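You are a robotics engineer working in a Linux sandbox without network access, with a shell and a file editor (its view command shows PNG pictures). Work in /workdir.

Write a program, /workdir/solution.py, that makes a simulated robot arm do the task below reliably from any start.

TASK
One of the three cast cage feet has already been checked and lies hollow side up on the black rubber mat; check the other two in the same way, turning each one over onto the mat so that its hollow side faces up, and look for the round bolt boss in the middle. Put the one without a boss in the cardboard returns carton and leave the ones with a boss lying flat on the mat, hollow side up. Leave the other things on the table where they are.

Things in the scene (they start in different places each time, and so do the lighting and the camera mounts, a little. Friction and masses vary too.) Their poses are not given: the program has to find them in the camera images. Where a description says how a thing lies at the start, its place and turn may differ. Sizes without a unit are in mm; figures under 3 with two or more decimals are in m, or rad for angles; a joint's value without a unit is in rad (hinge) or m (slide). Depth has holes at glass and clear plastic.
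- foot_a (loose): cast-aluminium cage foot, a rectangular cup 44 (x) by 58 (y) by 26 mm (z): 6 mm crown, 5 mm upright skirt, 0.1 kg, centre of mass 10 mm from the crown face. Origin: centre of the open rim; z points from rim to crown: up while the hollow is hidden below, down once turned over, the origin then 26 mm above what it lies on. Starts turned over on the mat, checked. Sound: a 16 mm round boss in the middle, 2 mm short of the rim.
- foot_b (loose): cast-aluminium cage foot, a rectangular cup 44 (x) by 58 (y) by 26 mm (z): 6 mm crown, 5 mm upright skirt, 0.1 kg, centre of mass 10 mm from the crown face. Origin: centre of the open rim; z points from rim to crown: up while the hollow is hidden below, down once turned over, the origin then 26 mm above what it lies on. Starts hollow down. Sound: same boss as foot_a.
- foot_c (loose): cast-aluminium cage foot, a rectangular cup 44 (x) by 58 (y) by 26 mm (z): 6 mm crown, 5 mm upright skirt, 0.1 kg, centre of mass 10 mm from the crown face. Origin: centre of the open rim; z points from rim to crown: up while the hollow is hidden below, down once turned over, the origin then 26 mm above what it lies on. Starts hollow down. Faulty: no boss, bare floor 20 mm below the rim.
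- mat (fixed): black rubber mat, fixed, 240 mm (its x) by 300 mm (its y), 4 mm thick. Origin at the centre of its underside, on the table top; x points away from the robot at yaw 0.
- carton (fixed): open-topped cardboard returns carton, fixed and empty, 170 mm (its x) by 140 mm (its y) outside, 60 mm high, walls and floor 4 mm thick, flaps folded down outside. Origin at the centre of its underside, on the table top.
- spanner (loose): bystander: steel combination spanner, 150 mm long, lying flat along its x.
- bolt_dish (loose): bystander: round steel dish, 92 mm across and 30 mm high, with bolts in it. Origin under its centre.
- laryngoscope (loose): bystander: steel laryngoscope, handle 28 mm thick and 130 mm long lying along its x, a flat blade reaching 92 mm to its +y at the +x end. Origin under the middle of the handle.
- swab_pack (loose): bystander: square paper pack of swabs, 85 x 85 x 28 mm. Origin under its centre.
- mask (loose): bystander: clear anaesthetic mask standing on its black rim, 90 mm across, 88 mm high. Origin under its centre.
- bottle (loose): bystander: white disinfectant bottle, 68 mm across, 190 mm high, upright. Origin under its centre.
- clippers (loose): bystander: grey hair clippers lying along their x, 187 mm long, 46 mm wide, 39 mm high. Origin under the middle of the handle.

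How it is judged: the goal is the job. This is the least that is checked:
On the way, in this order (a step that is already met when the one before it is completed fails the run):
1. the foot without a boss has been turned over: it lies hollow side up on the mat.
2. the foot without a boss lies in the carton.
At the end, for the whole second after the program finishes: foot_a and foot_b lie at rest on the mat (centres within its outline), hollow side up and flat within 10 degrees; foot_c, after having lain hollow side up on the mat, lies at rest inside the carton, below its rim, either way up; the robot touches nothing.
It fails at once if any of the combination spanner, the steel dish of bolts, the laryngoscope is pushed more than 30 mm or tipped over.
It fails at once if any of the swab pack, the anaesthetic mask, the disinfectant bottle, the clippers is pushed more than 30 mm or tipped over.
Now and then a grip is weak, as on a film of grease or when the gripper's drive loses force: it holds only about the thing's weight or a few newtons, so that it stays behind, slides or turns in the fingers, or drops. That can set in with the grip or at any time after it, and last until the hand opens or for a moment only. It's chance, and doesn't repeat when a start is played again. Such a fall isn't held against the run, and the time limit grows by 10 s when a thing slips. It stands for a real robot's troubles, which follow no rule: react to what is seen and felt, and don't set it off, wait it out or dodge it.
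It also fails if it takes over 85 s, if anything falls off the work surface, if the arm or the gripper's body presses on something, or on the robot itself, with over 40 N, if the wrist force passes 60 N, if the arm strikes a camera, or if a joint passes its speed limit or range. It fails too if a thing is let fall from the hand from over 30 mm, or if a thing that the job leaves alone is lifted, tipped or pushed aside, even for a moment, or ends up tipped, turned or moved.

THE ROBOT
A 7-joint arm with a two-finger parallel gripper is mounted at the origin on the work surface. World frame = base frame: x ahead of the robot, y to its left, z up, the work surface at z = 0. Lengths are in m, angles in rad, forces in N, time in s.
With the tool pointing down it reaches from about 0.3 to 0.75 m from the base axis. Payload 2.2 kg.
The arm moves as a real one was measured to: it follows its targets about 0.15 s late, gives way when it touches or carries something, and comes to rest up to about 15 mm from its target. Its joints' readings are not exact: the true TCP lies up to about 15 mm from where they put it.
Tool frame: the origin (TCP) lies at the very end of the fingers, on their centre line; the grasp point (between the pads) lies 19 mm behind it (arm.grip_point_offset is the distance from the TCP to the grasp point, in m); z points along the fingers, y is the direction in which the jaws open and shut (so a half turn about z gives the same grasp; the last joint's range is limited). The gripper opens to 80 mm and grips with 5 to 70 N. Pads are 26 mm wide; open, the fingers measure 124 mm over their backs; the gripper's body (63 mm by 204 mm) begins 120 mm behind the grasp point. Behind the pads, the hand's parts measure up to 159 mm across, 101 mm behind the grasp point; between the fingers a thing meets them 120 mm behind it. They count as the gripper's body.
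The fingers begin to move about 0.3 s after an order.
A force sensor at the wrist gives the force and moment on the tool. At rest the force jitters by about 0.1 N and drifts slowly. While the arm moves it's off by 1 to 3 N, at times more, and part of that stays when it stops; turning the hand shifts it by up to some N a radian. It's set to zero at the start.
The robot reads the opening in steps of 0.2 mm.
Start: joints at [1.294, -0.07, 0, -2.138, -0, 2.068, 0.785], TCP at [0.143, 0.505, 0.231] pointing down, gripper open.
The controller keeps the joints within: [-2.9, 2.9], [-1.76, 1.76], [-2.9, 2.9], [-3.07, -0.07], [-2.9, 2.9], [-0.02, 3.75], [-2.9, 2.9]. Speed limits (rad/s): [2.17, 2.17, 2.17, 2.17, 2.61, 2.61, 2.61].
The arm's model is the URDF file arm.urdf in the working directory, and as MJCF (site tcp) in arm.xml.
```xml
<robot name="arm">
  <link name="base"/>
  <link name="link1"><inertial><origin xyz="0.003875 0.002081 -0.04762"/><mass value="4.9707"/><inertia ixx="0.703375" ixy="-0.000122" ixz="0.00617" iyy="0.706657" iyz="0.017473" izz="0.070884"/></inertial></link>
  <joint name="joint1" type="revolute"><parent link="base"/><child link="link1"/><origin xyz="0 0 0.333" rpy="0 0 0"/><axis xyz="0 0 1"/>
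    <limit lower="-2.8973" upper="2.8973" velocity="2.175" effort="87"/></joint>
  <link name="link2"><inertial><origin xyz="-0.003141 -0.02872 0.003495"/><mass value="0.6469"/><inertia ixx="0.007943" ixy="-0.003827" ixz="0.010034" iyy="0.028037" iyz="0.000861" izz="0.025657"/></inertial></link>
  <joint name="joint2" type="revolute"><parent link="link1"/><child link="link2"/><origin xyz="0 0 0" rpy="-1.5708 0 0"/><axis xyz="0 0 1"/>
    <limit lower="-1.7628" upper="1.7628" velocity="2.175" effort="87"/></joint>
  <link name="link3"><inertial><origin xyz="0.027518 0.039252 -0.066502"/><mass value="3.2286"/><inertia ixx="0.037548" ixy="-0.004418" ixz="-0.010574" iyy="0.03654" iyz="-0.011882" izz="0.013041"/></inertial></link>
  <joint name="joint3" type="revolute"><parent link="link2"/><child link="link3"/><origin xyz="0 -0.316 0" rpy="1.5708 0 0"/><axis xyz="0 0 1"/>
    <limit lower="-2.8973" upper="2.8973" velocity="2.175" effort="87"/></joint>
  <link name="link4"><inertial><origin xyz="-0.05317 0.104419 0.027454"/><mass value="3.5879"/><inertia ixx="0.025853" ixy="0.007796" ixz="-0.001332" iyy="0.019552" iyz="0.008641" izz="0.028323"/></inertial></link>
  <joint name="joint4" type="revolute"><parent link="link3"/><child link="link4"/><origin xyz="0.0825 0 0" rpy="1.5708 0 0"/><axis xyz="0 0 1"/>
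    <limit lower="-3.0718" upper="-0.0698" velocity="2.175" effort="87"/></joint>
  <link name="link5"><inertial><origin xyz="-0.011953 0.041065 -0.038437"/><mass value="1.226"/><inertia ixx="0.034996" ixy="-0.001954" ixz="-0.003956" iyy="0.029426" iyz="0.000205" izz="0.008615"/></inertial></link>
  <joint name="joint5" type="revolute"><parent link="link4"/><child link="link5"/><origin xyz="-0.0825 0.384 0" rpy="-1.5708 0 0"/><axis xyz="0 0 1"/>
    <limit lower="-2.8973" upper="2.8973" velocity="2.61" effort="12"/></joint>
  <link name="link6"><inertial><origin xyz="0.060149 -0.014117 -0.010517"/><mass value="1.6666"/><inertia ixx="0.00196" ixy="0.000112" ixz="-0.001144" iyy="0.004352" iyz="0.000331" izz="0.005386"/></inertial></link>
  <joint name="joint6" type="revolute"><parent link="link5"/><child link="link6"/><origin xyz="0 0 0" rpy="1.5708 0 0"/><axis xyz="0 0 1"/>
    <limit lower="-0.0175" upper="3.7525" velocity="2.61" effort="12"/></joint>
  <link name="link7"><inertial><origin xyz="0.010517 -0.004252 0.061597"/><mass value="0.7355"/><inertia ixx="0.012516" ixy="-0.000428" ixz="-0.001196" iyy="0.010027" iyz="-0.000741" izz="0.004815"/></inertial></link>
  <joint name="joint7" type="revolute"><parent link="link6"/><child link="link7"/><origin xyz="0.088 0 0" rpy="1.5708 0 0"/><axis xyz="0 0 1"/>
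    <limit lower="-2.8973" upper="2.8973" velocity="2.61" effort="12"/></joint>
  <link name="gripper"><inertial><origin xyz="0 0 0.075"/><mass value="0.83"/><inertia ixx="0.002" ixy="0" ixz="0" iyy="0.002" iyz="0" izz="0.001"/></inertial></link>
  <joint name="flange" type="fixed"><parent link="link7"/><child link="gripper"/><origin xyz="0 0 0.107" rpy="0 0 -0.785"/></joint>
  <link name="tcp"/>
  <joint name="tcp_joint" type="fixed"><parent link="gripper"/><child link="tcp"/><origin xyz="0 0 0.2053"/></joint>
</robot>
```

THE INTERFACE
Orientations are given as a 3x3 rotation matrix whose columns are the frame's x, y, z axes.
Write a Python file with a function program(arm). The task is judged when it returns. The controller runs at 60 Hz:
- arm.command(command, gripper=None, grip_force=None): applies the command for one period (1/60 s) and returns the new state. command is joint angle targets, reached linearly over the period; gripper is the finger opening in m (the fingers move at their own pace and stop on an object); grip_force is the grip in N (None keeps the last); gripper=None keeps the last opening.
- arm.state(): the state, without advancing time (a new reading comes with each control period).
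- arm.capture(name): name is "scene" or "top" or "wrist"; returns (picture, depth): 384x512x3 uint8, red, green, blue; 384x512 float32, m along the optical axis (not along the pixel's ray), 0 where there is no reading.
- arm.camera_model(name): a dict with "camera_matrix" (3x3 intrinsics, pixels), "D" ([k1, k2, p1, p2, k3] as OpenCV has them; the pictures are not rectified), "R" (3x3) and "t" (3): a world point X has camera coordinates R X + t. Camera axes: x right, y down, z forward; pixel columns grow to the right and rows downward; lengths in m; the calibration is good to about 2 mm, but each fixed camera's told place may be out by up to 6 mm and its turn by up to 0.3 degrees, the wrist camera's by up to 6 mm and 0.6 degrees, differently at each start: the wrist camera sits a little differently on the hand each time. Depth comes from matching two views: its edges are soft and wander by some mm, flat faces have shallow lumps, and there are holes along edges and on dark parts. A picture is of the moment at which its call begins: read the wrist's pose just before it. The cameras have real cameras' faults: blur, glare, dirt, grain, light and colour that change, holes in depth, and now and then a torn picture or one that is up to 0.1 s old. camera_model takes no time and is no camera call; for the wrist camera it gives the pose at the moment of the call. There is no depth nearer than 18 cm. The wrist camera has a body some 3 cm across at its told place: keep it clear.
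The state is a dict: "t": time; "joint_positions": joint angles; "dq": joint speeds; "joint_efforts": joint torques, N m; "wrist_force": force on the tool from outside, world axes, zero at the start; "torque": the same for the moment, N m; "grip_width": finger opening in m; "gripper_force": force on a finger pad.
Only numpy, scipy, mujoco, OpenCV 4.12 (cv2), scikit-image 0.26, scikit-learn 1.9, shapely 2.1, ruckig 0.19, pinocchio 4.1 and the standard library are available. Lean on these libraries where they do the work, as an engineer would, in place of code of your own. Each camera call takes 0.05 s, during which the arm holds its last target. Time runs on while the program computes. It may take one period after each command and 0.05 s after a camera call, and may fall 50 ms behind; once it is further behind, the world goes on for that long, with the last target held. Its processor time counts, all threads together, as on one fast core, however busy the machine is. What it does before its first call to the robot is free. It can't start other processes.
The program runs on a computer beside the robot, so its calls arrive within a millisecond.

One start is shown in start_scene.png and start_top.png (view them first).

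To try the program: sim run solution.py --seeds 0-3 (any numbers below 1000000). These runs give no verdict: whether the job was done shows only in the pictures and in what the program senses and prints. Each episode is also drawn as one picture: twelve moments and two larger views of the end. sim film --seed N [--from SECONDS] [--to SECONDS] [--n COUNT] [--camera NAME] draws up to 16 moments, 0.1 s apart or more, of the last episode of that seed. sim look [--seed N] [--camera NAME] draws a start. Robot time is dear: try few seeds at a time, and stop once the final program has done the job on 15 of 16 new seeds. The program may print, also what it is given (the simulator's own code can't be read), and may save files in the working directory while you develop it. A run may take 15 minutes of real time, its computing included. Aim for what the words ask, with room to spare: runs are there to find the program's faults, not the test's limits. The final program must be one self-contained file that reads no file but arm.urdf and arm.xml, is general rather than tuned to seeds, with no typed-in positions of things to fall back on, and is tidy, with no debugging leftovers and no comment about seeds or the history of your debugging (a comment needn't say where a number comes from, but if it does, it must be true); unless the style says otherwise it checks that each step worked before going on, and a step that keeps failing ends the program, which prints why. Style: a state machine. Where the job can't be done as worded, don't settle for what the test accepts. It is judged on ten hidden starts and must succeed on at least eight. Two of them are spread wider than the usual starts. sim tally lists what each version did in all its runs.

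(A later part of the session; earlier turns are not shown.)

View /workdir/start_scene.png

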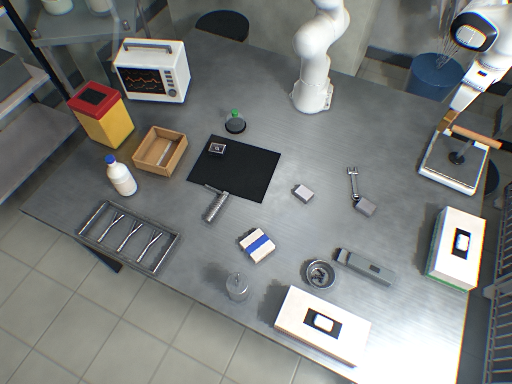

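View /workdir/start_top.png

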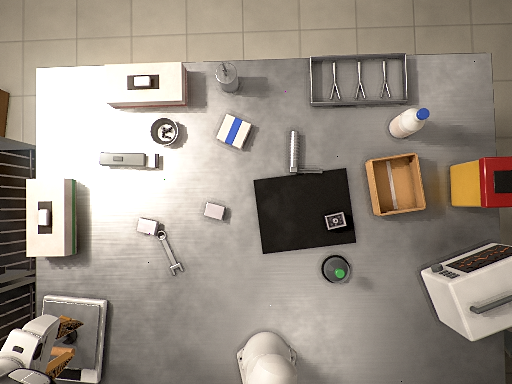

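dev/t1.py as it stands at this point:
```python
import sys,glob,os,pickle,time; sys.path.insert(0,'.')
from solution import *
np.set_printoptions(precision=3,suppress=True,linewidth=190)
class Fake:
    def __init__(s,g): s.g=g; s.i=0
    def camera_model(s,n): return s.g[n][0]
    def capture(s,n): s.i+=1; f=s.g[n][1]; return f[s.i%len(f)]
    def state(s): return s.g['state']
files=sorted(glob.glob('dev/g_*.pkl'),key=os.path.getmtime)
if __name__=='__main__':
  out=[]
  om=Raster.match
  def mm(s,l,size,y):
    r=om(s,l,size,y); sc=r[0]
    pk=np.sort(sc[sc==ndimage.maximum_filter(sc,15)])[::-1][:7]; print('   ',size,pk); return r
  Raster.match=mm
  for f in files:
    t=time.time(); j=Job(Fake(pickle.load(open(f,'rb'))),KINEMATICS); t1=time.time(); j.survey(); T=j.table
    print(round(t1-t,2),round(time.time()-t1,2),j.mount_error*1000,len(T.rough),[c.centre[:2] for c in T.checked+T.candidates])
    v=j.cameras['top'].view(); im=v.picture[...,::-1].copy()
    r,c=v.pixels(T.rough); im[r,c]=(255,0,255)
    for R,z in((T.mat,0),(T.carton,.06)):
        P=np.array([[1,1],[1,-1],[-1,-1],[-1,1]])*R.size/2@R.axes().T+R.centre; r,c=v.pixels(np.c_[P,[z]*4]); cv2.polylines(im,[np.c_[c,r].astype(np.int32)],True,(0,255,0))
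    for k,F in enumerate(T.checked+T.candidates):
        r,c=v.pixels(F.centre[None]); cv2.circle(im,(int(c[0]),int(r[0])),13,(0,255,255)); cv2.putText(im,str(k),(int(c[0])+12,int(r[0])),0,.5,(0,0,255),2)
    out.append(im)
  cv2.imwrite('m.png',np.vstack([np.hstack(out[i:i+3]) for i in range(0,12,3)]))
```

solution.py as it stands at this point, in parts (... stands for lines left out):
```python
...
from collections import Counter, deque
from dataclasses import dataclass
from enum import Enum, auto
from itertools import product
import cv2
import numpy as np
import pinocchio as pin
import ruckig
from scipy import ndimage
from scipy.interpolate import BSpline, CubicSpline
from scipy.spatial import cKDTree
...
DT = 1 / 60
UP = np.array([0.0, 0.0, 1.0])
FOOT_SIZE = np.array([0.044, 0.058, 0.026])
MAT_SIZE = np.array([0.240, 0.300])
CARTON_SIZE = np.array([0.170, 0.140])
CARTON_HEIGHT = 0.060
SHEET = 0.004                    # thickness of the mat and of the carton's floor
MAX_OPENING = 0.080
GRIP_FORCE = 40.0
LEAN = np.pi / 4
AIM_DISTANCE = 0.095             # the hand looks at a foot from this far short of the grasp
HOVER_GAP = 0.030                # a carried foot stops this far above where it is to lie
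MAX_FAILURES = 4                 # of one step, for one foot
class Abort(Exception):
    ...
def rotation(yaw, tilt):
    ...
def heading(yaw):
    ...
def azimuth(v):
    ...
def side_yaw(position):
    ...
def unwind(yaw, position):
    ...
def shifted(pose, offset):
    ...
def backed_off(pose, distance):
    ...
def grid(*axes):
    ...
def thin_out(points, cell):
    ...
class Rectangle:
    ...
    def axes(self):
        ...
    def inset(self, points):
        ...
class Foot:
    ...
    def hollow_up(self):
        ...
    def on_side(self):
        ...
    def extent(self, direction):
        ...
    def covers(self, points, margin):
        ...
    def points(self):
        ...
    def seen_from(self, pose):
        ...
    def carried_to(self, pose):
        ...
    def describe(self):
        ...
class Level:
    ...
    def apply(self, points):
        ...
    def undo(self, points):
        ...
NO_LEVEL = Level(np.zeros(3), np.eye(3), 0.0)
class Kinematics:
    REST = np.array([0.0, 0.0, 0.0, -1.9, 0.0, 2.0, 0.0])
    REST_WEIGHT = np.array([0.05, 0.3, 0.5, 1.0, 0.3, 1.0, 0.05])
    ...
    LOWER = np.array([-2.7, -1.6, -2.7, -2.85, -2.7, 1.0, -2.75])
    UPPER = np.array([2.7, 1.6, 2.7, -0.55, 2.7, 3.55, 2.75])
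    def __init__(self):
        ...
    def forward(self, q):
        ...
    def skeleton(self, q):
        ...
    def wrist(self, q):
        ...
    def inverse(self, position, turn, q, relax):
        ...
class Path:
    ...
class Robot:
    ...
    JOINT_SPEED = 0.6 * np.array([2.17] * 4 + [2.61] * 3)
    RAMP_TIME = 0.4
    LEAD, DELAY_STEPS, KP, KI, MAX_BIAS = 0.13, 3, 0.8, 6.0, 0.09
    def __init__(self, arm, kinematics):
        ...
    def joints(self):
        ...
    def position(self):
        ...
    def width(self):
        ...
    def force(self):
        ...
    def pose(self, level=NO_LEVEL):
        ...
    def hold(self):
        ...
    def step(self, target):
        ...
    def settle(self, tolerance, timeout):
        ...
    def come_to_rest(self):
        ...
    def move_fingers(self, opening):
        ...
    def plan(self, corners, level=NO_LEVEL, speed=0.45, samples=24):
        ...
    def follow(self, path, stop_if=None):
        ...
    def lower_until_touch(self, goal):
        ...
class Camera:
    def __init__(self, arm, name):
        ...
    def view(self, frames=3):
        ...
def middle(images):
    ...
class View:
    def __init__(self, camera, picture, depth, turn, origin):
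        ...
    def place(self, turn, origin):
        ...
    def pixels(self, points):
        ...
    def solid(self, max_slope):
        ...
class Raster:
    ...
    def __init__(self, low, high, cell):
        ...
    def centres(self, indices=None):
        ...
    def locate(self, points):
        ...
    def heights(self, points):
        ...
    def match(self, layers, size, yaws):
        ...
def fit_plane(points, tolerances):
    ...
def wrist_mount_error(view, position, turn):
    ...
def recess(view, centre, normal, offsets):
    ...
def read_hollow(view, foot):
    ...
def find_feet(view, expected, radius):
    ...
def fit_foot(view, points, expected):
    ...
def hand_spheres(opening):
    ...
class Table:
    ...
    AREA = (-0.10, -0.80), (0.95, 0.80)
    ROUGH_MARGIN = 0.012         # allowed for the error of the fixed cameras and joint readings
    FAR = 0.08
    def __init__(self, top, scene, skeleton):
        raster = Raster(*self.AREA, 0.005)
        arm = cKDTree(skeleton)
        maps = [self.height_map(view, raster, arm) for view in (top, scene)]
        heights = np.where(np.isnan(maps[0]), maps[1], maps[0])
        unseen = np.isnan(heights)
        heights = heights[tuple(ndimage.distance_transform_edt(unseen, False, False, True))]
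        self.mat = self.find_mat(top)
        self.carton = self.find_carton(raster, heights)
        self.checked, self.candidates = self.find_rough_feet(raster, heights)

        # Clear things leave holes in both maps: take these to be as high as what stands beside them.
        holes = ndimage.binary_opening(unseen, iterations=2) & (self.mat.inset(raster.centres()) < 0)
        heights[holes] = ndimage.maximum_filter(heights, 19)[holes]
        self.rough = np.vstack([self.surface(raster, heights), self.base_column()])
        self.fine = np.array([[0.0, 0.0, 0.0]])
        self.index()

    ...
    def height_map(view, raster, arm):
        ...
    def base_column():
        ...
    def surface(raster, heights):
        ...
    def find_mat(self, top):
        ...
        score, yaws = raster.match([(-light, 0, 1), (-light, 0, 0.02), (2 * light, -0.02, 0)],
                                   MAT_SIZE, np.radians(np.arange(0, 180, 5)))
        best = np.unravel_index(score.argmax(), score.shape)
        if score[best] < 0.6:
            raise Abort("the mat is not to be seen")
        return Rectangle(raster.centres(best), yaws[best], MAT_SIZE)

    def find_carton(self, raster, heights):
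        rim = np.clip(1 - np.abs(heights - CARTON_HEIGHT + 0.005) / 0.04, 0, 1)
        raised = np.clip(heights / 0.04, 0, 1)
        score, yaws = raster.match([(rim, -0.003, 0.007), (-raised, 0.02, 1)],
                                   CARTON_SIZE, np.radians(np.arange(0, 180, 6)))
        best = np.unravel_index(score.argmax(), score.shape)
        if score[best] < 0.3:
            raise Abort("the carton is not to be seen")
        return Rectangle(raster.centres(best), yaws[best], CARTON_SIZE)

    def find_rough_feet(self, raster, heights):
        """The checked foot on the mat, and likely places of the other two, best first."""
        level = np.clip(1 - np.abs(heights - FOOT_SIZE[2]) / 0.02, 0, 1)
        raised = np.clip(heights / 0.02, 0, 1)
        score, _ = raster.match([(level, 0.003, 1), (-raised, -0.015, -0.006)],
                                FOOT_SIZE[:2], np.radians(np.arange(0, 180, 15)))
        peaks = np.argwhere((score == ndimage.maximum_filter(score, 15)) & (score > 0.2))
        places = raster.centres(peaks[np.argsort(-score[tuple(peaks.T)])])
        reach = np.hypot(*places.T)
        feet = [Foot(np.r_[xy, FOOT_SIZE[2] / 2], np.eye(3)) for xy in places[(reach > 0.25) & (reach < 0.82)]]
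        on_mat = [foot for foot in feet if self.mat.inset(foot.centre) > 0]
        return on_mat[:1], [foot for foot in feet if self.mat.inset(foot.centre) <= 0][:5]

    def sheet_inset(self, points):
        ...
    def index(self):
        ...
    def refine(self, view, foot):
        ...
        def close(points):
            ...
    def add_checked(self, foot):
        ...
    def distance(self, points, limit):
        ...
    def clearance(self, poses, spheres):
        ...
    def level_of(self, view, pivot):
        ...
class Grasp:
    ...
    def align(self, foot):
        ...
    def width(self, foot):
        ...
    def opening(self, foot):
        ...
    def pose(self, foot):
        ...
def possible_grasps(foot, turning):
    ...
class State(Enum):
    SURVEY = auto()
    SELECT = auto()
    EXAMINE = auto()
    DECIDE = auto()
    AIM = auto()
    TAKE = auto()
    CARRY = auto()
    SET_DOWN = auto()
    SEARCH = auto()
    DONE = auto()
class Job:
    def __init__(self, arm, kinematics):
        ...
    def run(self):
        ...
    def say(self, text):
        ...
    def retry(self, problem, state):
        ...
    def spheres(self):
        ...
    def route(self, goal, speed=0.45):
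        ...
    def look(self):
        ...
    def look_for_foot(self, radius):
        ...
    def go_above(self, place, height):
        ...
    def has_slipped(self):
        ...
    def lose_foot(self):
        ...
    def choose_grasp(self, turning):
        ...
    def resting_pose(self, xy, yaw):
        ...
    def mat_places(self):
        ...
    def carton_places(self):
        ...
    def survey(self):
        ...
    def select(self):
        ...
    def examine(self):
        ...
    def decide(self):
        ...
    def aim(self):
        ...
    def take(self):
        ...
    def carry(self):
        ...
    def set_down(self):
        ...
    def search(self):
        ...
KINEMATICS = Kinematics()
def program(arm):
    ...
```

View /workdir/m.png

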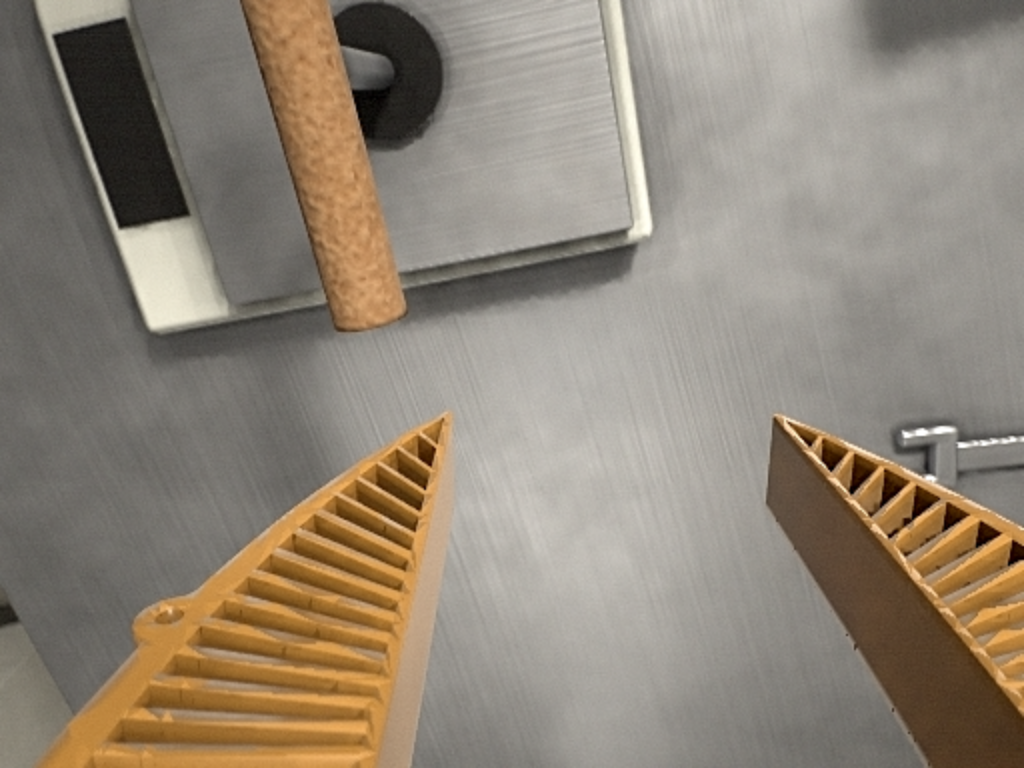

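```bash
cd /workdir; python - <<'E'
s=open('solution.py').read()
s=s.replace("""        heights = heights[tuple(ndimage.distance_transform_edt(unseen, False, False, True))]
""","""        beside = ndimage.maximum_filter(np.nan_to_num(heights), 19)
        away, nearest = ndimage.distance_transform_edt(unseen, return_indices=True)
        heights = np.where(away < 4, heights[tuple(nearest)], 0)
""").replace("heights[holes] = ndimage.maximum_filter(heights, 19)[holes]","heights[holes] = beside[holes]")
open('solution.py','w').write(s)
E
OMP_NUM_THREADS=1 python dev/t1.py
```

View /workdir/m.png

```text
    [0.24 0.3 ] [2.404 0.587 0.563 0.437 0.432 0.423 0.398]
    [0.17 0.14] [0.525 0.357 0.257 0.25  0.244 0.208 0.192]
    [0.044 0.058] [0.821 0.776 0.503 0.495 0.47  0.466 0.465]
0.12 0.93 [-2.208  0.817 -0.803] 14577 [array([ 0.552, -0.208]), array([0.468, 0.458]), array([0.562, 0.107]), array([0.668, 0.357]), array([ 0.057, -0.657]), array([ 0.733, -0.037])]
    [0.24 0.3 ] [2.79  0.502 0.492 0.491 0.477 0.442 0.404]
    [0.17 0.14] [0.578 0.426 0.234 0.179 0.174 0.172 0.153]
    [0.044 0.058] [0.741 0.707 0.486 0.476 0.444 0.41  0.346]
0.11 0.86 [ 1.427 -0.657 -1.096] 14904 [array([ 0.603, -0.297]), array([0.533, 0.417]), array([0.608, 0.132]), array([0.743, 0.047]), array([ 0.778, -0.073]), array([0.668, 0.407])]
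    [0.24 0.3 ] [2.708 0.761 0.619 0.522 0.489 0.474 0.426]
    [0.17 0.14] [0.529 0.279 0.259 0.251 0.222 0.198 0.189]
    [0.044 0.058] [0.783 0.782 0.478 0.477 0.442 0.412 0.408]
0.1 0.82 [-3.012  0.546  0.52 ] 14423 [array([ 0.533, -0.193]), array([0.478, 0.383]), array([0.493, 0.137]), array([ 0.812, -0.083]), array([0.723, 0.102]), array([0.653, 0.363])]
    [0.24 0.3 ] [2.067 0.48  0.408 0.402 0.381 0.363 0.352]
    [0.17 0.14] [0.607 0.269 0.259 0.218 0.208 0.207 0.191]
    [0.044 0.058] [0.76  0.74  0.485 0.457 0.446 0.415 0.406]
0.09 0.83 [-1.047 -4.405 -1.222] 15211 [array([ 0.608, -0.062]), array([0.488, 0.238]), array([0.448, 0.097]), array([0.573, 0.353]), array([0.688, 0.252]), array([0.677, 0.297])]
    [0.24 0.3 ] [2.61  0.534 0.53  0.527 0.522 0.459 0.452]
    [0.17 0.14] [0.531 0.371 0.244 0.229 0.19  0.173 0.162]
    [0.044 0.058] [0.787 0.742 0.463 0.433 0.426 0.425 0.42 ]
0.09 0.8 [ 1.969 -0.501  3.531] 14920 [array([0.498, 0.438]), array([0.473, 0.212]), array([0.672, 0.422]), array([0.618, 0.012]), array([0.698, 0.117])]
    [0.24 0.3 ] [1.801 0.524 0.481 0.446 0.416 0.405 0.384]
    [0.17 0.14] [0.554 0.257 0.238 0.224 0.207 0.187 0.185]
    [0.044 0.058] [0.777 0.753 0.491 0.436 0.43  0.411 0.367]
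0.09 0.82 [5.449 1.049 1.646] 14465 [array([ 0.523, -0.167]), array([0.412, 0.327]), array([0.552, 0.222]), array([ 0.793, -0.062]), array([0.668, 0.357]), array([0.738, 0.107])]
    [0.24 0.3 ] [3.399 0.714 0.675 0.515 0.49  0.483 0.482]
    [0.17 0.14] [0.58  0.367 0.233 0.204 0.199 0.198 0.198]
    [0.044 0.058] [0.804 0.773 0.488 0.453 0.413 0.407 0.401]
0.09 0.76 [ 0.966  0.715 -3.115] 14656 [array([ 0.583, -0.062]), array([0.427, 0.258]), array([0.538, 0.252]), array([0.663, 0.363]), array([0.783, 0.132]), array([-0.092,  0.708])]
    [0.24 0.3 ] [2.728 0.74  0.578 0.562 0.523 0.517 0.434]
    [0.17 0.14] [0.529 0.44  0.231 0.223 0.205 0.192 0.172]
    [0.044 0.058] [0.777 0.737 0.487 0.459 0.45  0.439 0.412]
0.06 0.6 [ 0.916 -1.746 -1.073] 14608 [array([ 0.598, -0.228]), array([0.578, 0.403]), array([0.463, 0.132]), array([ 0.763, -0.023]), array([0.723, 0.078]), array([0.693, 0.393])]
    [0.24 0.3 ] [3.4   0.684 0.651 0.517 0.494 0.485 0.47 ]
    [0.17 0.14] [0.598 0.434 0.214 0.195 0.192 0.191 0.169]
    [0.044 0.058] [0.752 0.747 0.452 0.443 0.431 0.416 0.394]
0.1 0.99 [-0.376 -1.19  -1.631] 14921 [array([ 0.438, -0.193]), array([0.368, 0.323]), array([0.493, 0.222]), array([ 0.753, -0.042]), array([ 0.677, -0.037]), array([0.703, 0.112])]
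    [0.24 0.3 ] [1.788 0.561 0.469 0.455 0.436 0.414 0.365]
    [0.17 0.14] [0.57  0.324 0.267 0.239 0.22  0.219 0.168]
    [0.044 0.058] [0.805 0.75  0.464 0.451 0.428 0.413 0.401]
0.09 0.99 [ 1.461  2.363 -1.146] 15090 [array([ 0.538, -0.158]), array([0.373, 0.288]), array([0.443, 0.403]), array([ 0.802, -0.013]), array([ 0.728, -0.013]), array([0.773, 0.182])]
    [0.24 0.3 ] [2.841 0.722 0.536 0.482 0.473 0.469 0.468]
    [0.17 0.14] [0.537 0.292 0.252 0.215 0.207 0.197 0.196]
    [0.044 0.058] [0.765 0.756 0.498 0.451 0.406 0.393 0.375]
0.1 0.98 [-2.15  -4.763  2.857] 14566 [array([ 0.458, -0.203]), array([0.478, 0.337]), array([0.538, 0.208]), array([ 0.763, -0.042]), array([0.643, 0.373]), array([0.748, 0.097])]
    [0.24 0.3 ] [1.354 0.327 0.317 0.279 0.275 0.239 0.238]
    [0.17 0.14] [0.592 0.427 0.223 0.207 0.203 0.202 0.197]
    [0.044 0.058] [0.787 0.723 0.465 0.46  0.453 0.431 0.418]
0.1 0.98 [-3.71   1.81   2.279] 15010 [array([ 0.633, -0.278]), array([0.427, 0.238]), array([0.468, 0.083]), array([ 0.052, -0.673]), array([0.593, 0.343]), array([0.723, 0.122])]
```

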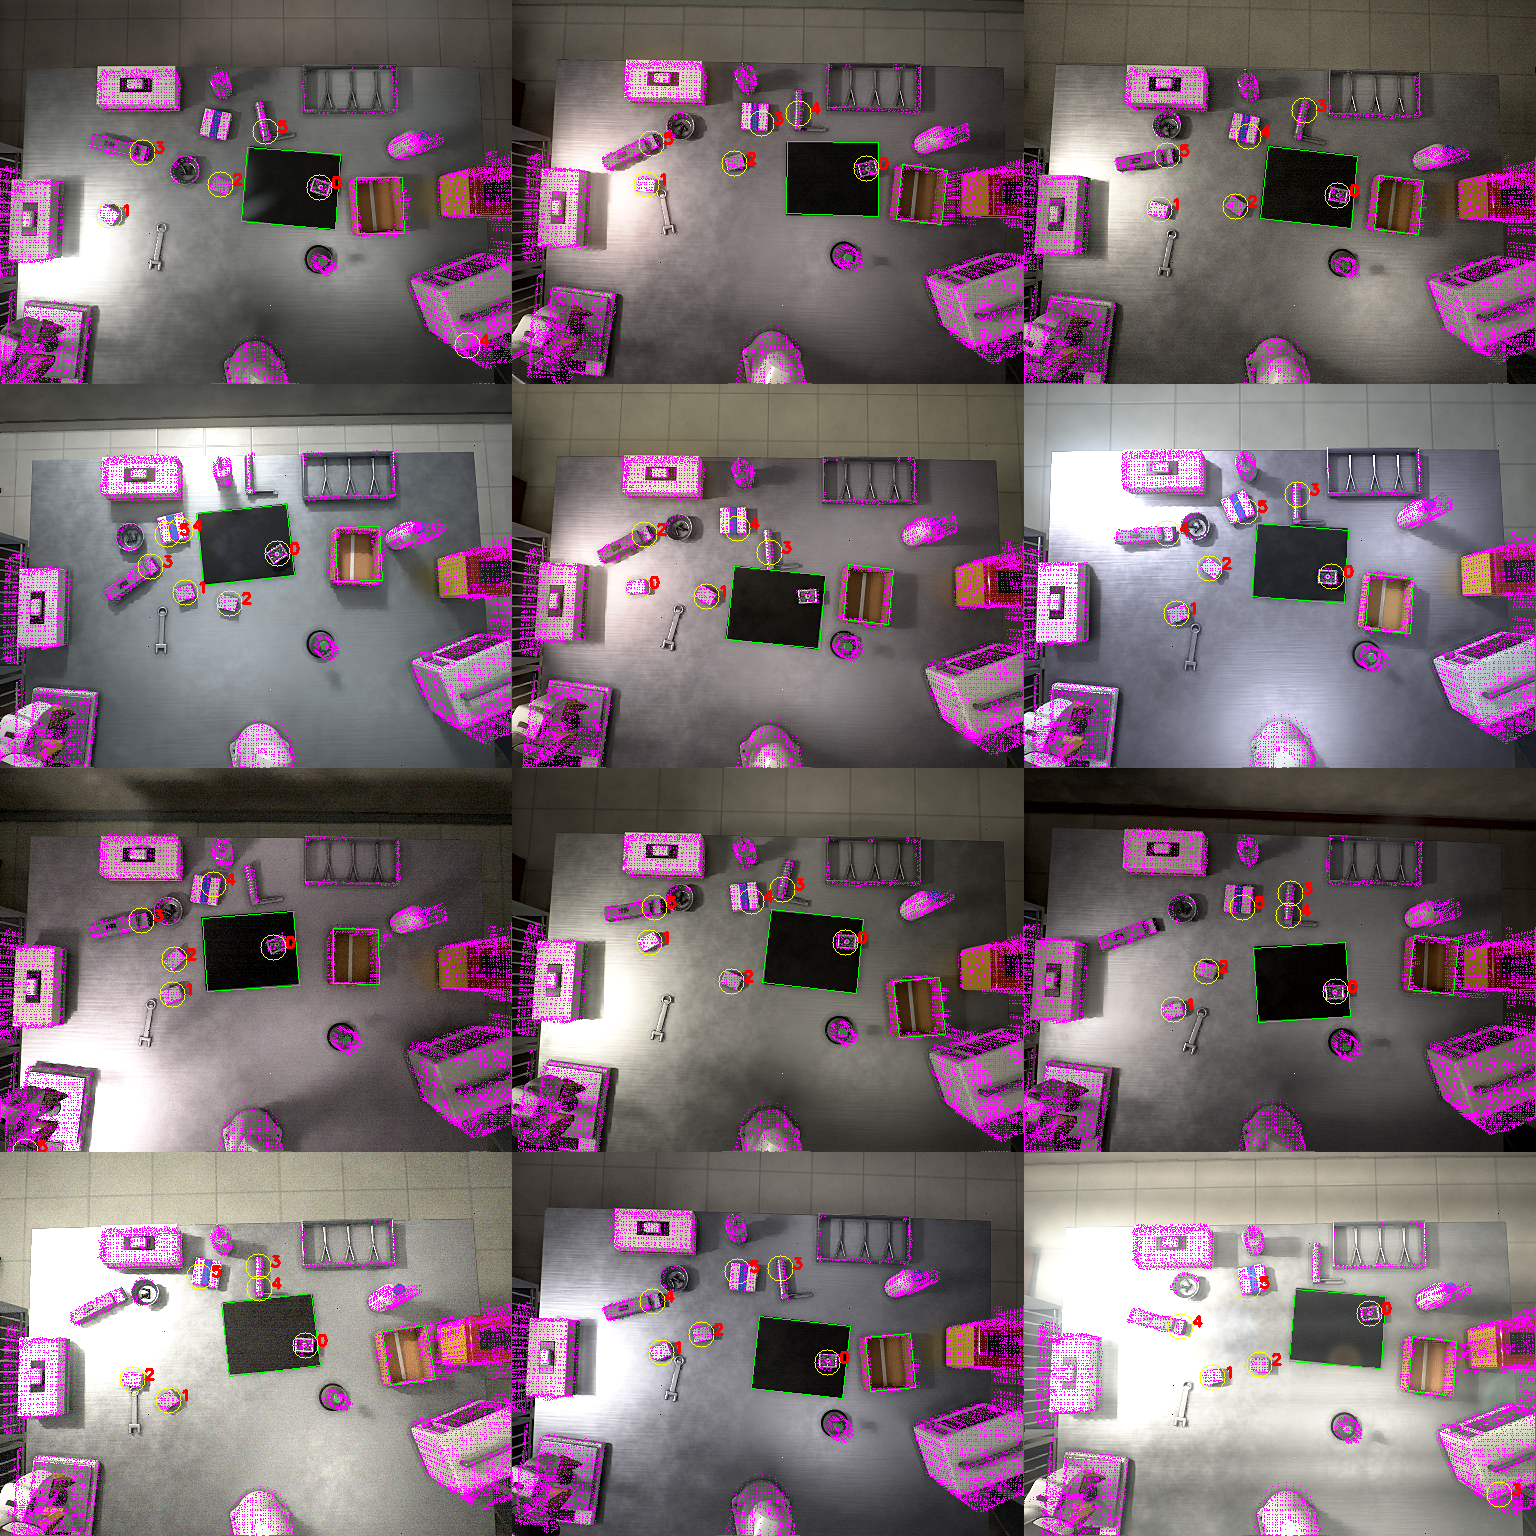

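```bash
cd /workdir; python - <<'E'
s=open('solution.py').read()
def rep(a,b):
    global s
    assert s.count(a)==1,a
    s=s.replace(a,b)
rep("""        self.carton = self.find_carton(raster, heights)
        self.checked, self.candidates = self.find_rough_feet(raster, heights)
""","""        self.carton = self.find_carton(top, raster, heights)
        self.checked = [self.find_checked_foot(raster, heights)]
        self.candidates = self.find_unchecked_feet(raster, heights)
""")
rep("""        holes = ndimage.binary_opening(unseen, iterations=2) & (self.mat.inset(raster.centres()) < 0)
        heights[holes] = beside[holes]
        self.rough = np.vstack([self.surface(raster, heights), self.base_column()])
""","""        holes = ndimage.binary_opening(unseen, iterations=2) & (self.sheet_inset(raster.centres()) < 0)
        heights[holes] = beside[holes]
        self.rough = np.vstack([self.surface(raster, heights), self.base_column(), self.checked[0].points()])
""")
rep("""    def find_carton(self, raster, heights):
""","""    def find_carton(self, top, raster, heights):
        colour = top.picture[top.pixels(np.c_[raster.centres().reshape(-1, 2), heights.ravel()])].astype(float)
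        brown = np.clip(3 * (colour[:, 0] - colour[:, 2]) / (colour.sum(1) + 30), 0, 0.5).reshape(raster.shape)
""")
rep("(-raised, 0.02, 1)],","(brown - raised, 0.02, 1)],")
rep("if score[best] < 0.3:","if score[best] < 0.5:")
rep('''    def find_rough_feet(self, raster, heights):
        """The checked foot on the mat, and likely places of the other two, best first."""
''','''    def find_checked_foot(self, raster, heights):
        bulk = ndimage.gaussian_filter(np.clip(heights, 0, 0.03) * (self.mat.inset(raster.centres()) > 0.008), 3)
        xy = raster.centres(np.unravel_index(bulk.argmax(), bulk.shape))
        return Foot(np.r_[xy, SHEET + FOOT_SIZE[2] / 2], np.diag([-1.0, 1.0, -1.0]))

    def find_unchecked_feet(self, raster, heights):
        """Likely places of feet that lie crown up, best first."""
''')
rep("""        feet = [Foot(np.r_[xy, FOOT_SIZE[2] / 2], np.eye(3)) for xy in places[(reach > 0.25) & (reach < 0.82)]]
        on_mat = [foot for foot in feet if self.mat.inset(foot.centre) > 0]
        return on_mat[:1], [foot for foot in feet if self.mat.inset(foot.centre) <= 0][:5]
""","""        apart = np.linalg.norm(places - self.checked[0].centre[:2], axis=1) > 0.04
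        places = places[(reach > 0.25) & (reach < 0.82) & apart]
        return [Foot(np.r_[xy, FOOT_SIZE[2] / 2], np.eye(3)) for xy in places[:4]]
""")
open('solution.py','w').write(s)
E
OMP_NUM_THREADS=1 python dev/t1.py | grep -v '0.24 0.3\|0.044' | cut -c1-110
cat > dev/tail.py <<'E'


# ---- development wrapper
import pickle as _p
_LOG={'steps':[],'views':[],'marks':[]}
np.set_printoptions(precision=4,suppress=True,linewidth=170)
_h=Robot.hold
def _hold(s):
    _h(s); st=s.state; _LOG['steps'].append((st['t'],s.target,s.sent[0],s.command,s.joints,st['wrist_force'],st['grip_width'],st['gripper_force']))
Robot.hold=_hold
_l=Job.look
def _look(s):
    v=_l(s); L=s.robot.level
    if v is not None: _LOG['views'].append((s.robot.state['t'],cv2.imencode('.jpg',v.picture[...,::-1])[1],v.depth.copy(),v.turn,v.origin,s.foot.centre.copy(),s.foot.axes.copy()))
    if VERB or v is None: print('        look',v is not None,'lift %.1f'%(L.lift*1e3),'tilt %.2f'%np.degrees(np.linalg.norm(pin.log3(L.turn))))
    return v
Job.look=_look
_t=Robot.lower_until_touch
def _touch(s,g):
    r=_t(s,g); print('        touch gap',None if r is None else round(r*1e3,1),'xy err',(s.position-g[:3])[:2].round(4)*1e3); return r
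Robot.lower_until_touch=_touch
_s=Robot.settle
def _settle(s,*a):
    t=s.state['t'];_s(s,*a); a,A=s.kin.forward(s.target);b,B=s.kin.forward(s.joints)
    if VERB: print('        settle %.2f'%(s.state['t']-t),((b-a)*1e3).round(1),np.degrees(pin.log3(B@A.T)).round(1))
Robot.settle=_settle
def _run(s):
    st=State.SURVEY
    while st is not State.DONE:
        _LOG['marks'].append((s.robot.state['t'],st.name))
        if VERB: print('  %5.1f'%s.robot.state['t'],st.name)
        if st is State.TAKE:
            g=s.grasp; print('        take',s.foot.describe(),'z %.1f'%(s.foot.centre[2]*1e3),'yaw %.0f tilt %.0f w %.0f spare %.0f raised %.0f gap %.1f'%(np.degrees(g.yaw-azimuth(s.foot.centre)),np.degrees(g.tilt),g.width(s.foot)*1e3,g.spare*1e3,g.raised*1e3,1e3*s.table.clearance([g.pose(s.foot)],hand_spheres(g.opening(s.foot)))[0]))
        st=getattr(s,st.name.lower())()
Job.run=_run
_prog=program
def program(arm):
    key=int(abs(arm.camera_model('top')['t'].sum())*1e6)
    try: _prog(arm)
    finally: _p.dump(_LOG,open('dev/log_%d.pkl'%key,'wb')); print('log',key)
E
cat > dev/go.sh <<'E'
(cat solution.py; echo "VERB=${2:-0}"; cat dev/tail.py) > dev/dbg.py; sim run dev/dbg.py --seeds $1
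E
sh dev/go.sh 0 1
```

```text
    [0.17 0.14] [0.986 0.516 0.461 0.411 0.369 0.349 0.338]
0.07 0.58 [-2.208  0.817 -0.803] 15089 [array([ 0.547, -0.213]), array([0.468, 0.458]), array([0.562, 0.107]),
    [0.17 0.14] [1.037 0.718 0.511 0.371 0.367 0.351 0.338]
0.07 0.57 [ 1.427 -0.657 -1.096] 15416 [array([ 0.598, -0.288]), array([0.533, 0.417]), array([0.608, 0.132]),
    [0.17 0.14] [0.996 0.509 0.425 0.394 0.383 0.381 0.376]
0.05 0.57 [-3.012  0.546  0.52 ] 14937 [array([ 0.533, -0.193]), array([0.478, 0.383]), array([0.493, 0.137]),
    [0.17 0.14] [1.054 0.328 0.308 0.288 0.278 0.246 0.219]
0.05 0.57 [-1.047 -4.405 -1.222] 15723 [array([ 0.603, -0.057]), array([0.488, 0.238]), array([0.448, 0.097]),
    [0.17 0.14] [0.989 0.604 0.469 0.415 0.415 0.364 0.312]
0.05 0.57 [ 1.969 -0.501  3.531] 15432 [array([ 0.478, -0.118]), array([0.498, 0.438]), array([0.473, 0.212]),
    [0.17 0.14] [0.992 0.319 0.24  0.238 0.237 0.237 0.224]
0.05 0.58 [5.449 1.049 1.646] 14977 [array([ 0.518, -0.162]), array([0.412, 0.327]), array([0.552, 0.222]), ar
    [0.17 0.14] [1.049 0.547 0.452 0.379 0.337 0.337 0.331]
0.05 0.55 [ 0.966  0.715 -3.115] 15167 [array([ 0.588, -0.068]), array([0.427, 0.258]), array([0.538, 0.252]),
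    [0.17 0.14] [0.989 0.665 0.396 0.371 0.348 0.326 0.325]
0.05 0.57 [ 0.916 -1.746 -1.073] 15120 [array([ 0.603, -0.223]), array([0.578, 0.403]), array([0.463, 0.132]),
    [0.17 0.14] [1.071 0.662 0.414 0.362 0.351 0.347 0.337]
0.05 0.56 [-0.376 -1.19  -1.631] 15418 [array([ 0.443, -0.188]), array([0.368, 0.323]), array([0.493, 0.222]),
    [0.17 0.14] [1.033 0.46  0.383 0.329 0.326 0.314 0.289]
0.05 0.54 [ 1.461  2.363 -1.146] 15585 [array([ 0.542, -0.153]), array([0.373, 0.288]), array([0.443, 0.403]),
    [0.17 0.14] [0.999 0.429 0.358 0.325 0.303 0.297 0.263]
0.05 0.55 [-2.15  -4.763  2.857] 15078 [array([ 0.458, -0.203]), array([0.478, 0.337]), array([0.538, 0.208]),
    [0.17 0.14] [1.045 0.437 0.272 0.267 0.255 0.242 0.24 ]
0.05 0.55 [-3.71   1.81   2.279] 15522 [array([ 0.633, -0.273]), array([0.427, 0.238]), array([0.468, 0.083]),
seed 0: stopped at 4.78 s: the force at the wrist passed 60 N (4.78 s, 0.29 s of it while the program computed)
  peaks (forces smoothed over 0.04 s; joint_speed as a share of its limit): {'wrist_N': 87.94, 'joint_speed': 1.01}
  printed:
        0.0 SURVEY
        0.0 SELECT
        0.0 EXAMINE
            look True lift -6.4 tilt 1.47
      3.3 s  foot crown up at (0.471, 0.455)
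        3.3 DECIDE
        3.3 AIM
    log 1682524
seed 0 drawn, picture: /workdir/pics/film_14_0.png
1 run
```

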